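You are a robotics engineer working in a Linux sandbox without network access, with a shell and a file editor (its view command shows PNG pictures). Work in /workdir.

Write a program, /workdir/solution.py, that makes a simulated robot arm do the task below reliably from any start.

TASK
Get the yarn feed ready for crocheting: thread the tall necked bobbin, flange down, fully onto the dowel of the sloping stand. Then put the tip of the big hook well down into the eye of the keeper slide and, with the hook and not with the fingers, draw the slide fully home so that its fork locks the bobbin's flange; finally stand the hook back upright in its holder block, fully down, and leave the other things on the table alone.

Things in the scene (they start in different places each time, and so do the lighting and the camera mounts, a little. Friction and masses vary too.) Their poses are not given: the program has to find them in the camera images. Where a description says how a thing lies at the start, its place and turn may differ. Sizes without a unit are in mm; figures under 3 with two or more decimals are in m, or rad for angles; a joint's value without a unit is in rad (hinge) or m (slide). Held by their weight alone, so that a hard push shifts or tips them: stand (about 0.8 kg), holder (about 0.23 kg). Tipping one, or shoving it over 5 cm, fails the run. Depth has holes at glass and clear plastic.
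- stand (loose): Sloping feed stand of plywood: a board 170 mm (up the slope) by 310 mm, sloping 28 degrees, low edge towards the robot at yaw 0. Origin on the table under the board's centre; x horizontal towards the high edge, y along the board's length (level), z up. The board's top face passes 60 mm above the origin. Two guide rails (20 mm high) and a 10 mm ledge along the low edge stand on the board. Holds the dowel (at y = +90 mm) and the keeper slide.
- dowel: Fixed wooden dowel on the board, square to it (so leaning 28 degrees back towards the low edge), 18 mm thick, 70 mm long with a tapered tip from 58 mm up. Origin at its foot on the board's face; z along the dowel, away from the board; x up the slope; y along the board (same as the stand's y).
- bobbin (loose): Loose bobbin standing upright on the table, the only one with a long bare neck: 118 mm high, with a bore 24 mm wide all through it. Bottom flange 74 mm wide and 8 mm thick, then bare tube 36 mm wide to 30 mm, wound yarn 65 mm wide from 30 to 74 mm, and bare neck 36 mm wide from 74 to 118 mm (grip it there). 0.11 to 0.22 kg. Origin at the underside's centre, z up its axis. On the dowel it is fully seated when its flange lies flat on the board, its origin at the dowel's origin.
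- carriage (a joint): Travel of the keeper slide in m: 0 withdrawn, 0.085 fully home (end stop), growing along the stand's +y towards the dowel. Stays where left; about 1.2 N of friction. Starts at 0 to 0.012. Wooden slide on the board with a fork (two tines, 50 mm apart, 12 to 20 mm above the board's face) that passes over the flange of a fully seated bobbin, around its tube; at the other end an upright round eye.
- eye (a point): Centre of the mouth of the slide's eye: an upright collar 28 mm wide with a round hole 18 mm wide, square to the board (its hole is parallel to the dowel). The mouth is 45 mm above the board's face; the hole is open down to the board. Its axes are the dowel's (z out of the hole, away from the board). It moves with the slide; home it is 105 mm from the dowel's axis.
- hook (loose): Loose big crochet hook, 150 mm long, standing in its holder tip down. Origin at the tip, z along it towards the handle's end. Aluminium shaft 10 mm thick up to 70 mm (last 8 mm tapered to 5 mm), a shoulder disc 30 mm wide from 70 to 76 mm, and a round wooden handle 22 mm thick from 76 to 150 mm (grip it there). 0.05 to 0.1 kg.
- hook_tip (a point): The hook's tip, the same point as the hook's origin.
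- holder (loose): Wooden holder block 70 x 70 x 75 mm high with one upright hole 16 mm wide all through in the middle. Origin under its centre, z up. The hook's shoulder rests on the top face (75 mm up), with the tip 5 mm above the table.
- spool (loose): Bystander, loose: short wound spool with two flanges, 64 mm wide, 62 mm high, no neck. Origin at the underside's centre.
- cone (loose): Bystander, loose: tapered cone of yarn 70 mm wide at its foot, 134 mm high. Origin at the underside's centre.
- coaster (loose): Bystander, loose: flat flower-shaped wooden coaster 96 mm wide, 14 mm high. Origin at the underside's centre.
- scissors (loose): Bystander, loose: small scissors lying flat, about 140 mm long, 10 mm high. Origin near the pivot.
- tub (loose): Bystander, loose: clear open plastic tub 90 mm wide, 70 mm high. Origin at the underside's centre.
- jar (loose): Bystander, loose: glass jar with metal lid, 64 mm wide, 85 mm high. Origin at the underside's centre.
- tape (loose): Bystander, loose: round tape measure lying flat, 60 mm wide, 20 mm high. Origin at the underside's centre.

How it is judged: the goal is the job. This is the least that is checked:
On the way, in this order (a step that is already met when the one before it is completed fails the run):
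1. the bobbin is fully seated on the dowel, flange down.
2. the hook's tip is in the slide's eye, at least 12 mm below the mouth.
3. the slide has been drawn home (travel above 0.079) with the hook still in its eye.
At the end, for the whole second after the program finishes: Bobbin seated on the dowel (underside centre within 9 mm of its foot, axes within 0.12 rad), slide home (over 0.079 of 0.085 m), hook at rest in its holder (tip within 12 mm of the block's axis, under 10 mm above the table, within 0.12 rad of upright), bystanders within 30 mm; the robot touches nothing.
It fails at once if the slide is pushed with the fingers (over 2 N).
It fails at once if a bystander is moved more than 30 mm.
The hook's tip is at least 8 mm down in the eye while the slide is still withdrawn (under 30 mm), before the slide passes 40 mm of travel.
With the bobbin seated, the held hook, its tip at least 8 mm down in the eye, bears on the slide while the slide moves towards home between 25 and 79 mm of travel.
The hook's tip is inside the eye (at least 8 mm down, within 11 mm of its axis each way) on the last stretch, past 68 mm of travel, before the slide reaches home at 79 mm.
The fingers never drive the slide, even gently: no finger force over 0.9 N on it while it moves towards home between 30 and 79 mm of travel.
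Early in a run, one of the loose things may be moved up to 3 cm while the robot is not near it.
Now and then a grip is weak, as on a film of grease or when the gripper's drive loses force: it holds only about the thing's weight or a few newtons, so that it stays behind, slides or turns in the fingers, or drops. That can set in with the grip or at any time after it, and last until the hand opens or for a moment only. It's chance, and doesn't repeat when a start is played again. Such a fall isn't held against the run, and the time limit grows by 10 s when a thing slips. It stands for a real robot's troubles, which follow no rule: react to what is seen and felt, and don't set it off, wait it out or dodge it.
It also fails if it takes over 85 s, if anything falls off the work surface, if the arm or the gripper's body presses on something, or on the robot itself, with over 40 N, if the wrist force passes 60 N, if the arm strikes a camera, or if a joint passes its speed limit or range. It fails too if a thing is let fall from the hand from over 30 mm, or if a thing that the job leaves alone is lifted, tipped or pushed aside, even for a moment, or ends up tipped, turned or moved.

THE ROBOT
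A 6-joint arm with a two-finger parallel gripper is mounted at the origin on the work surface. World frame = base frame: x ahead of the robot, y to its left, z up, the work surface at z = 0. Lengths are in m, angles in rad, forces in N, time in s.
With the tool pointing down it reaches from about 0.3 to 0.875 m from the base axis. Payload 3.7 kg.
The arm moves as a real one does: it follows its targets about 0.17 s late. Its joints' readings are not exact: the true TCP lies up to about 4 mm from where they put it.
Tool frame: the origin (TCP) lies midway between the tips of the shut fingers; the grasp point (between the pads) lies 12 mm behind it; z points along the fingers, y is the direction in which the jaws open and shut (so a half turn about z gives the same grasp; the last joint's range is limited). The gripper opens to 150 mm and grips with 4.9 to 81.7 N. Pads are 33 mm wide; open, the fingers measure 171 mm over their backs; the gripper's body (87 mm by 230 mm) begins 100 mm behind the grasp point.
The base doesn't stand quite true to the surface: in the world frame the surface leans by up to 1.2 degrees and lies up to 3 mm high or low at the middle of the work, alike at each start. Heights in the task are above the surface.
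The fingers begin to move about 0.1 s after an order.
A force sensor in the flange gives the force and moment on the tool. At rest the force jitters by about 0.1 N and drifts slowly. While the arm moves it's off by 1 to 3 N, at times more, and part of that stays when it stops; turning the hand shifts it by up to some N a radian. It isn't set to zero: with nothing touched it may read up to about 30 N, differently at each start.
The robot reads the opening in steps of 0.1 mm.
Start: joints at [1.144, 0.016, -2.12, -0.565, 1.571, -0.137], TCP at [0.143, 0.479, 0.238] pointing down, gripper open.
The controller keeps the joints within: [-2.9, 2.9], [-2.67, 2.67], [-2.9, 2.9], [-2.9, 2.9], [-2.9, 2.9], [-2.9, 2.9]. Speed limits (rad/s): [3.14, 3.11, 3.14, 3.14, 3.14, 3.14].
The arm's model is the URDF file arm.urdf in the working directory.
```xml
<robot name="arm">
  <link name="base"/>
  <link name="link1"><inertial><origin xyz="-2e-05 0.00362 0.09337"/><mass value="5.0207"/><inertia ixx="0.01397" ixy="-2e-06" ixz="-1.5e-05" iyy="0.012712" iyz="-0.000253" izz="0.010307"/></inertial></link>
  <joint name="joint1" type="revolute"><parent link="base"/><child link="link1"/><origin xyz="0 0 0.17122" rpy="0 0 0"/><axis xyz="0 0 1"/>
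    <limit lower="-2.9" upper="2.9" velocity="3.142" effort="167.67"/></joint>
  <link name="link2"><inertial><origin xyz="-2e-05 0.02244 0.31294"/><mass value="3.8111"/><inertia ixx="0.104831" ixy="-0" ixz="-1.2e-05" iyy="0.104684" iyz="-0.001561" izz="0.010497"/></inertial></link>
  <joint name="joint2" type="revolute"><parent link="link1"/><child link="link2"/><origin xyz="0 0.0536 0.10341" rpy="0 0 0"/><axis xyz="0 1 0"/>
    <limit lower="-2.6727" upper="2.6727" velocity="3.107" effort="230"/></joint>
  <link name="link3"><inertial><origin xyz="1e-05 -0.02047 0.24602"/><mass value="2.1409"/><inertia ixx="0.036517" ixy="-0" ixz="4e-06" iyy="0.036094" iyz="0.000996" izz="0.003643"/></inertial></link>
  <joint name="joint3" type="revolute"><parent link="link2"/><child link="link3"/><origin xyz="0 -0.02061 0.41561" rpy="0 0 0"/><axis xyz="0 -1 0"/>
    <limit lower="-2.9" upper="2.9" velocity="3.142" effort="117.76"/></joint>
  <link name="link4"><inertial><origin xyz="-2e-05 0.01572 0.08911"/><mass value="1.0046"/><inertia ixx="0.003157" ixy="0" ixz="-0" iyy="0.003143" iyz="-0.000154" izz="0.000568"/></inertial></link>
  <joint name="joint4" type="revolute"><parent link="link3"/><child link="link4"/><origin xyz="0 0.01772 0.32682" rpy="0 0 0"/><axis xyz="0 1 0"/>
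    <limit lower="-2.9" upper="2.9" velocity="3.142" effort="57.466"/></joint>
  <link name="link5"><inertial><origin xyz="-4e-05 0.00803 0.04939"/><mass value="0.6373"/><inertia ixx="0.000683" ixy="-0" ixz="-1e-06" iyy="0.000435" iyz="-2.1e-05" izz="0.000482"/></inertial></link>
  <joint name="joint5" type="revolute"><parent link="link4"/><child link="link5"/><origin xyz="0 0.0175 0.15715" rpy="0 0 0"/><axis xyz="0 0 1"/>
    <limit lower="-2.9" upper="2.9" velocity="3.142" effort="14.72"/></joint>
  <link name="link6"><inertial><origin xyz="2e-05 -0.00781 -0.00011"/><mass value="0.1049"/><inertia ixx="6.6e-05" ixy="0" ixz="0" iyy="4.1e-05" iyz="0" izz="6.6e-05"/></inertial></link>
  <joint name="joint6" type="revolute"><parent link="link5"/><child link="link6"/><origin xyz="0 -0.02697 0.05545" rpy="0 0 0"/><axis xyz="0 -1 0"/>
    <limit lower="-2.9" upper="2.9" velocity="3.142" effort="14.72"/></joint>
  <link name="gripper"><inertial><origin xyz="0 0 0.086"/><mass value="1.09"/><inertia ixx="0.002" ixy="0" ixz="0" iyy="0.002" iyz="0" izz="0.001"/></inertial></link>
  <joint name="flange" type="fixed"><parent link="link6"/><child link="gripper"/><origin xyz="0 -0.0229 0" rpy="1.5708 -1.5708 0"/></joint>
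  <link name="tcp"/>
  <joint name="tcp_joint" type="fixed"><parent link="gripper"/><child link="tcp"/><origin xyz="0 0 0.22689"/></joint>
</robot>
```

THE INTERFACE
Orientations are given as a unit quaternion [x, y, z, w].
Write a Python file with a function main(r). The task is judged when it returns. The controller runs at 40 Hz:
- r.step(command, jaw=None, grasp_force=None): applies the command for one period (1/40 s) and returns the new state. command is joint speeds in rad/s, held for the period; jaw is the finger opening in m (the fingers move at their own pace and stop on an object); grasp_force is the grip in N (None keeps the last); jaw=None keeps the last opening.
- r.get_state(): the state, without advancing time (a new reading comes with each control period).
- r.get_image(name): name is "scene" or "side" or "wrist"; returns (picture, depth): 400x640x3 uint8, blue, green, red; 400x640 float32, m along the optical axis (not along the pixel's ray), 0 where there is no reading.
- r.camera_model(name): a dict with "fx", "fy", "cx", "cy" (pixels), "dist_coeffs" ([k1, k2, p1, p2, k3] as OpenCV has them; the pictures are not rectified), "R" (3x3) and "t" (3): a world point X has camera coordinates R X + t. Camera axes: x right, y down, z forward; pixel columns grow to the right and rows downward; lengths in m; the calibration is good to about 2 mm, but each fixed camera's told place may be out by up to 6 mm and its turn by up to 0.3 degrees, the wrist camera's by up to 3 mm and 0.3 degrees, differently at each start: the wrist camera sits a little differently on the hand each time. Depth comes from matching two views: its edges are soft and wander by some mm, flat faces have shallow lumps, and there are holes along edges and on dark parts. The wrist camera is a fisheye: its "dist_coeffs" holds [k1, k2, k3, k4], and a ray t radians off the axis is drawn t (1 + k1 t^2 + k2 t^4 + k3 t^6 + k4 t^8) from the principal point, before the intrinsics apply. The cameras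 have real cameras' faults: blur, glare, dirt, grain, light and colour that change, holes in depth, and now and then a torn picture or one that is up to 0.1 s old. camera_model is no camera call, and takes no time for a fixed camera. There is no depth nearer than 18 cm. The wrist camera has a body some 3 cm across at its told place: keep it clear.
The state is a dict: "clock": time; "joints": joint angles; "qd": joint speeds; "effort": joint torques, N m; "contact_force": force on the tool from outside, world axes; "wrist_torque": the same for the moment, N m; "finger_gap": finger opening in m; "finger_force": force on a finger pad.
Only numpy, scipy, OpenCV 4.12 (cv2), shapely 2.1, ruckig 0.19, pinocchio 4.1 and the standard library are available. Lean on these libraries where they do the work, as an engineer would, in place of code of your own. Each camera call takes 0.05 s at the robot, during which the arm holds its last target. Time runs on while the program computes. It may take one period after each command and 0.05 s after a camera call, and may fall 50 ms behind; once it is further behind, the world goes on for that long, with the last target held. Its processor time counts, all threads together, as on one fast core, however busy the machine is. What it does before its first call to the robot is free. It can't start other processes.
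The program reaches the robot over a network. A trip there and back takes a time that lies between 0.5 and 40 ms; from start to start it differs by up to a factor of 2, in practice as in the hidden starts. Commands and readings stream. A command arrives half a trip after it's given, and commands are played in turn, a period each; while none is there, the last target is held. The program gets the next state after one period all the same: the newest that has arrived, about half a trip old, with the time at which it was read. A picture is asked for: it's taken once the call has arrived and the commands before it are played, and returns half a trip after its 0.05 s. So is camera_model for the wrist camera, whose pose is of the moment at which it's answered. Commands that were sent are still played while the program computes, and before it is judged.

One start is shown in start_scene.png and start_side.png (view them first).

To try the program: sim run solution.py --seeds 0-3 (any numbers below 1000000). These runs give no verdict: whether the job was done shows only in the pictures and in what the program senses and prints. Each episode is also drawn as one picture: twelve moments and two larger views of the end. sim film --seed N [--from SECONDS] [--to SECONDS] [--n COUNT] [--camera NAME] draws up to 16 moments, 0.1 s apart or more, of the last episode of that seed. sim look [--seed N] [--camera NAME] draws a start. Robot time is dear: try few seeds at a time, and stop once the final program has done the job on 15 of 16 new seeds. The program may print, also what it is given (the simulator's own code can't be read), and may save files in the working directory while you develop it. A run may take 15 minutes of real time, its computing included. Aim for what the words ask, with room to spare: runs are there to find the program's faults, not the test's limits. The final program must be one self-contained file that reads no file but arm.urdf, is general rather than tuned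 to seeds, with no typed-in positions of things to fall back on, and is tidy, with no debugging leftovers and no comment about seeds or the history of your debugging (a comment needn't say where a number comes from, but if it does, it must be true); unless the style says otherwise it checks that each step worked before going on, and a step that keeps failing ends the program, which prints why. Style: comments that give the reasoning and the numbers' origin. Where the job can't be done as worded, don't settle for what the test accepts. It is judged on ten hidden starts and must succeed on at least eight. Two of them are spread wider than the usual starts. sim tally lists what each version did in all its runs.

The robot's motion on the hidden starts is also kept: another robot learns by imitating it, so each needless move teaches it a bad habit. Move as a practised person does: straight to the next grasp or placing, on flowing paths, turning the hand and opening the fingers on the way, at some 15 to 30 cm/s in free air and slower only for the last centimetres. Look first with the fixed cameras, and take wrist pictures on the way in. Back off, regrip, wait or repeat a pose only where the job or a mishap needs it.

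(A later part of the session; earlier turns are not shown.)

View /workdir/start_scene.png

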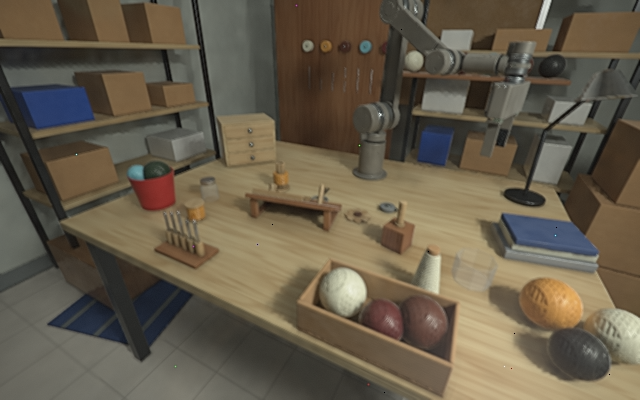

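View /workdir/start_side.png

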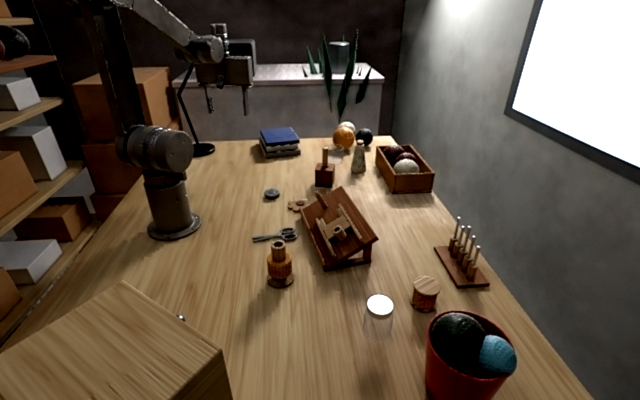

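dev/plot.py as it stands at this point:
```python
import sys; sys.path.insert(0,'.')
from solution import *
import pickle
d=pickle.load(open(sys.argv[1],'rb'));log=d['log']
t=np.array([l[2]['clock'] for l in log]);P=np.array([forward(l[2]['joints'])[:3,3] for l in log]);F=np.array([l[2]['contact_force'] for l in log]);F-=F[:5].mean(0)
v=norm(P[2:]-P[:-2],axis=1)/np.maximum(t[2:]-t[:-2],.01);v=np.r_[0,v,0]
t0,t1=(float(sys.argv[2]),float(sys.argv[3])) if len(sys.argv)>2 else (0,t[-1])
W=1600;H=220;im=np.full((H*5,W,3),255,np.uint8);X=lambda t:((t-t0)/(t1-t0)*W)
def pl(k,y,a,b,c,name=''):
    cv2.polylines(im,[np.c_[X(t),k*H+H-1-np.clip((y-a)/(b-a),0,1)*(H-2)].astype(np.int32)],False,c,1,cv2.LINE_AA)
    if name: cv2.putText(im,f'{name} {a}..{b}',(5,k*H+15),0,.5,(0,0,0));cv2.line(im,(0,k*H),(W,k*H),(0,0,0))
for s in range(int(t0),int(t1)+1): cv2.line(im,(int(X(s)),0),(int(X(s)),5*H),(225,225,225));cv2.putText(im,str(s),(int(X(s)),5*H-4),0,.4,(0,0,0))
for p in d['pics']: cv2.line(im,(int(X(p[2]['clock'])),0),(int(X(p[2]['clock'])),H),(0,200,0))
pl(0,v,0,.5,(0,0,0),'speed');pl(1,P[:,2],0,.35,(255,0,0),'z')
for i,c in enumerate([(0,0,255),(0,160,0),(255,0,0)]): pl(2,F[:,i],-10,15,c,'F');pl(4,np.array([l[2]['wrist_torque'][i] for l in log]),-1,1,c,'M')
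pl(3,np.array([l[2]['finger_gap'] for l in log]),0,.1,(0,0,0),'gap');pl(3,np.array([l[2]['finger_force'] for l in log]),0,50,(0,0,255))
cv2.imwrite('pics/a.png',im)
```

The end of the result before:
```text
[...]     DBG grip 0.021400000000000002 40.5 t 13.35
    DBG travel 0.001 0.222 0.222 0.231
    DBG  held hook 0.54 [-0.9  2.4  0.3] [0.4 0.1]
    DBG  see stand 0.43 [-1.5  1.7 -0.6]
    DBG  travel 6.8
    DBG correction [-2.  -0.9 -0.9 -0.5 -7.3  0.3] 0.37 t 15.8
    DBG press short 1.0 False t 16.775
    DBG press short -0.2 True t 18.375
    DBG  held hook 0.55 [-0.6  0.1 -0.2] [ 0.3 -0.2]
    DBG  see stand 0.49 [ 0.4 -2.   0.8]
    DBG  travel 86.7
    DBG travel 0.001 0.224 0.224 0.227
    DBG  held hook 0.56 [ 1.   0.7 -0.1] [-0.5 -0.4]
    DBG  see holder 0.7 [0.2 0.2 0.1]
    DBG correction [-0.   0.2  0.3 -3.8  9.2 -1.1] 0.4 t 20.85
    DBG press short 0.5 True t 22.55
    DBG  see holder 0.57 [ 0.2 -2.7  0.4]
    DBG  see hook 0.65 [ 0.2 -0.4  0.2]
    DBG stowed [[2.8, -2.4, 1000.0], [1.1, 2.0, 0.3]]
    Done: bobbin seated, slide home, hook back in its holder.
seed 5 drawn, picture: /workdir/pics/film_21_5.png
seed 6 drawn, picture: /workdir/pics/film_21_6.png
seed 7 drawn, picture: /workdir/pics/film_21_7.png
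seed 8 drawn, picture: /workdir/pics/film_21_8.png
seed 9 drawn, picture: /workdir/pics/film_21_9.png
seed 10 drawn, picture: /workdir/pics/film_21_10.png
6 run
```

```bash
cd /workdir; cat > dev/fault.py <<'E'

# ---- development fault injection: loosen the fingers FAULT[1] s after grip number FAULT[0]
_step=_Rec.step
def _faulty(s,c,jaw=None,grasp_force=None):
    st=s.log[-1][2] if s.log else None
    if not hasattr(s,'n'): s.n=0;s.was=False;s.t0=None
    if st:
        g=st['finger_force']>30 and st['finger_gap']>.015
        if g and not s.was and s.t0 is None:
            s.n+=1
            if s.n==FAULT[0]: s.t0=st['clock']+FAULT[1]; s.g=st['finger_gap']
        s.was=g
        if s.t0 and s.t0<st['clock']<s.t0+FAULT[2] and jaw==0: jaw=s.g+.002
    return _step(s,c,jaw,grasp_force)
_Rec.step=_faulty
E
cat > dev/gof.sh <<'E'
#!/bin/bash
cd /workdir; (cat solution.py dev/rec.py dev/fault.py; echo "FAULT=($2)") > dev/_f$1.py; sim run dev/_f$1.py --seeds $1 2>&1 | cut -c1-170 | grep -v -E 'survey|glass'
E
chmod +x dev/gof.sh; dev/gof.sh 4 1,1.2,0.4; dev/gof.sh 7 2,1.7,0.4
```

```text
seed 4: ran (8.96 s, 0.7 s of it while the program computed)
  peaks (forces smoothed over 0.04 s; joint_speed as a share of its limit): {'wrist_N': 2.46, 'joint_speed': 0.23}
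  printed:
    file data/run_2152138070.pkl
    DBG pick bobbin [ 0.97  0.26 -0.02] 20.0 [-0.004  0.     0.089] 0.10200000000000001 [0.446 0.417 0.   ]
    DBG travel 0.0213 0.238 0.165 0.165
    DBG  see bobbin 0.45 [ 2.6 -2.5 -4.7]
    DBG correction [ 3.2 -2.1 -4.7 -2.8  4.8 -0.3] 0.42 t 2.3083
    DBG  see bobbin 0.45 [ 0.3 -0.3  0. ]
    DBG  see stand 0.01 [ 5.8  7.1 -2.7]
    DBG grip 0.0368 40.1 t 3.5833
    DBG travel 0.001 0.124 0.124 0.238
    At 5.2 s the grip on the bobbin has gone weak.
    At 5.4 s the bobbin slipped out of the fingers.
    DBG  see stand 0.52 [ 2.   6.3 -4.4]
    DBG  travel 7.0
    DBG  see holder 0.09 [ 4.5 -1.4 -4.1]
    DBG  find 702 0.27 [0.553 0.24  0.03 ] [ 0.82 -0.56 -0.09]
    DBG  see bobbin 0.33 [-0.1 -1.1  0.6]
    Stopped: there is no way to grasp the bobbin where it is.
seed 4 drawn, picture: /workdir/pics/film_22_4.png
1 run
seed 7: ran (35.18 s, 0.73 s of it while the program computed)
  peaks (forces smoothed over 0.04 s; joint_speed as a share of its limit): {'wrist_N': 7.72, 'joint_speed': 0.42}
  printed:
    file data/run_2152269998.pkl
    DBG pick bobbin [ 0.91 -0.42 -0.01] 20.0 [-0.004  0.     0.089] 0.10200000000000001 [ 0.552 -0.448  0.003]
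    DBG travel 0.0152 0.238 0.167 0.167
    DBG  see bobbin 0.46 [ 1.5  1.5 -0.1]
    DBG correction [ 2.3  0.8 -0.1  4.9  6.   0.3] 0.42 t 4.7917
    DBG  see bobbin 0.45 [ 0.4 -0.7  0.1]
    DBG  see stand 0.41 [20.3 11.3  0.9]
    DBG  travel 3.3
    DBG grip 0.0367 40.1 t 6.0667
    DBG travel 0.0008 0.131 0.156 0.239
    DBG  held bobbin 0.4 [-17.2   1.2  -1.6] [ 7.6 -0.2]
    DBG  see stand 0.48 [ 3.8 -4.  -2.4]
    DBG  travel 4.4
    DBG correction [   7.8   -3.7    1.5  -28.9 -128.7   -4.3] 0.37 t 9.2917
    DBG  held bobbin 0.43 [-0. -0.  0.] [-0.1 -0.1]
    DBG  see stand 0.39 [0.8 4.2 0.5]
    DBG  travel -0.3
    DBG correction [ 1.   4.7  0.4 -3.2  1.1 -1.1] 0.0 t 10.1917
    DBG press short 0.3 True t 11.8417
    DBG  see bobbin 0.43 [-1.5 -1.6 -1.9]
    DBG seated [[-2.4, 0.4, 1000.0], [-1.2, -1.7, -0.8]]
    DBG pick hook [ 0.98  0.19 -0.02] 20.0 [-0.004  0.     0.107] 0.088 [0.552 0.296 0.003]
    DBG travel 0.001 0.195 0.195 0.2
    DBG  see holder 0.64 [ 2.4  0.8 -0.5]
    DBG  see hook 0.55 [-0.9 -2.2 -0.1]
    DBG correction [ 2.6 -1.  -0.6 -2.1  6.3 -0.2] 0.4 t 14.2417
    DBG  see hook 0.64 [ 0.6 -0.2  0.2]
    DBG grip 0.021400000000000002 40.4 t 15.5667
    At 16.1 s the grip on the hook has gone weak.
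    DBG travel 0.001 0.22 0.22 0.224
    DBG  held hook 0.53 [ 0.   1.9 -0.2] [ 0.1 -0.6]
    DBG  see holder 0.71 [-0.2 -2.3 -0. ]
    DBG correction [-0.3 -3.   0.2 -9.9 -4.1 -1.8] 0.4 t 17.35
    At 17.9 s the hook slipped out of the fingers.
    DBG  see stand 0.12 [ 4.6 -1.8  0.7]
    DBG  see holder 0.62 [-0.2  0.6  0.2]
    DBG  find 1429 0.02 [0.754 0.675 0.023] [-0.73  0.47  0.5 ]
    DBG  find 311 0.07 [ 0.951  0.225 -0.074] [-0.14  0.16  0.98]
    DBG  find 238 0.57 [0.558 0.294 0.002] [0.01 0.02 1.  ]
    DBG  see hook 0.57 [-1.6  0.9  0.2]
    DBG pick hook [ 0.98  0.18 -0.02] 20.0 [-0.004  0.     0.107] 0.088 [0.556 0.295 0.003]
    DBG travel 0.0239 0.225 0.199 0.199
    DBG  see holder 0.65 [ 0.1 -0.7 -0.2]
    DBG  see hook 0.6 [ 0.9  0.7 -0. ]
    DBG correction [-0.4  0.1 -0.  -0.5 -0.1 -0.1] 0.4 t 20.775
    DBG  see hook 0.63 [ 0.7 -0.1  0.2]
    DBG grip 0.021400000000000002 40.4 t 22.1
    DBG travel 0.001 0.219 0.219 0.233
    DBG  held hook 0.55 [-1.2  1.6 -0.2] [ 0.7 -0.4]
    DBG  see stand 0.44 [-1.9 -0.8 -1.6]
    DBG  travel 3.8
    DBG correction [ -2.2   2.6  -1.8  -8.5 -12.4  -2.8] 0.37 t 25.2
    DBG press short 1.0 False t 26.175
    DBG press short -0.7 True t 27.825
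    DBG  held hook 0.55 [ 1.3  0.2 -0.2] [-0.6 -0.1]
    DBG  see stand 0.46 [ 1.1 -0.7  0.7]
    DBG  travel 85.6
    DBG travel 0.001 0.225 0.3 0.225
    DBG  held hook 0.57 [-0.7 -0.1  0.1] [0.3 0.1]
    DBG  see holder 0.71 [-0.2  0.5  0.1]
    DBG correction [-0.3  0.3 -0.1  3.6 -6.2  0.4] 0.4 t 30.8583
    DBG press short 0.2 True t 32.5833
    DBG  see holder 0.66 [ 0.8 -0.2  0.1]
    DBG  see hook 0.65 [-0.2  0.2 -0. ]
    DBG stowed [[0.4, -5.2, 1000.0], [0.9, 0.2, 0.0]]
    Done: bobbin seated, slide home, hook back in its holder.
seed 7 drawn, picture: /workdir/pics/film_23_7.png
1 run
```

```bash
cd /workdir; python3 dev/plot.py data/run_2152269998.pkl 5 19; cp pics/a.png pics/b.png;python3 dev/plot.py data/run_2151292021.pkl 3 17
```

View /workdir/pics/b.png

View /workdir/pics/a.png

View /workdir/pics/film_22_4.png

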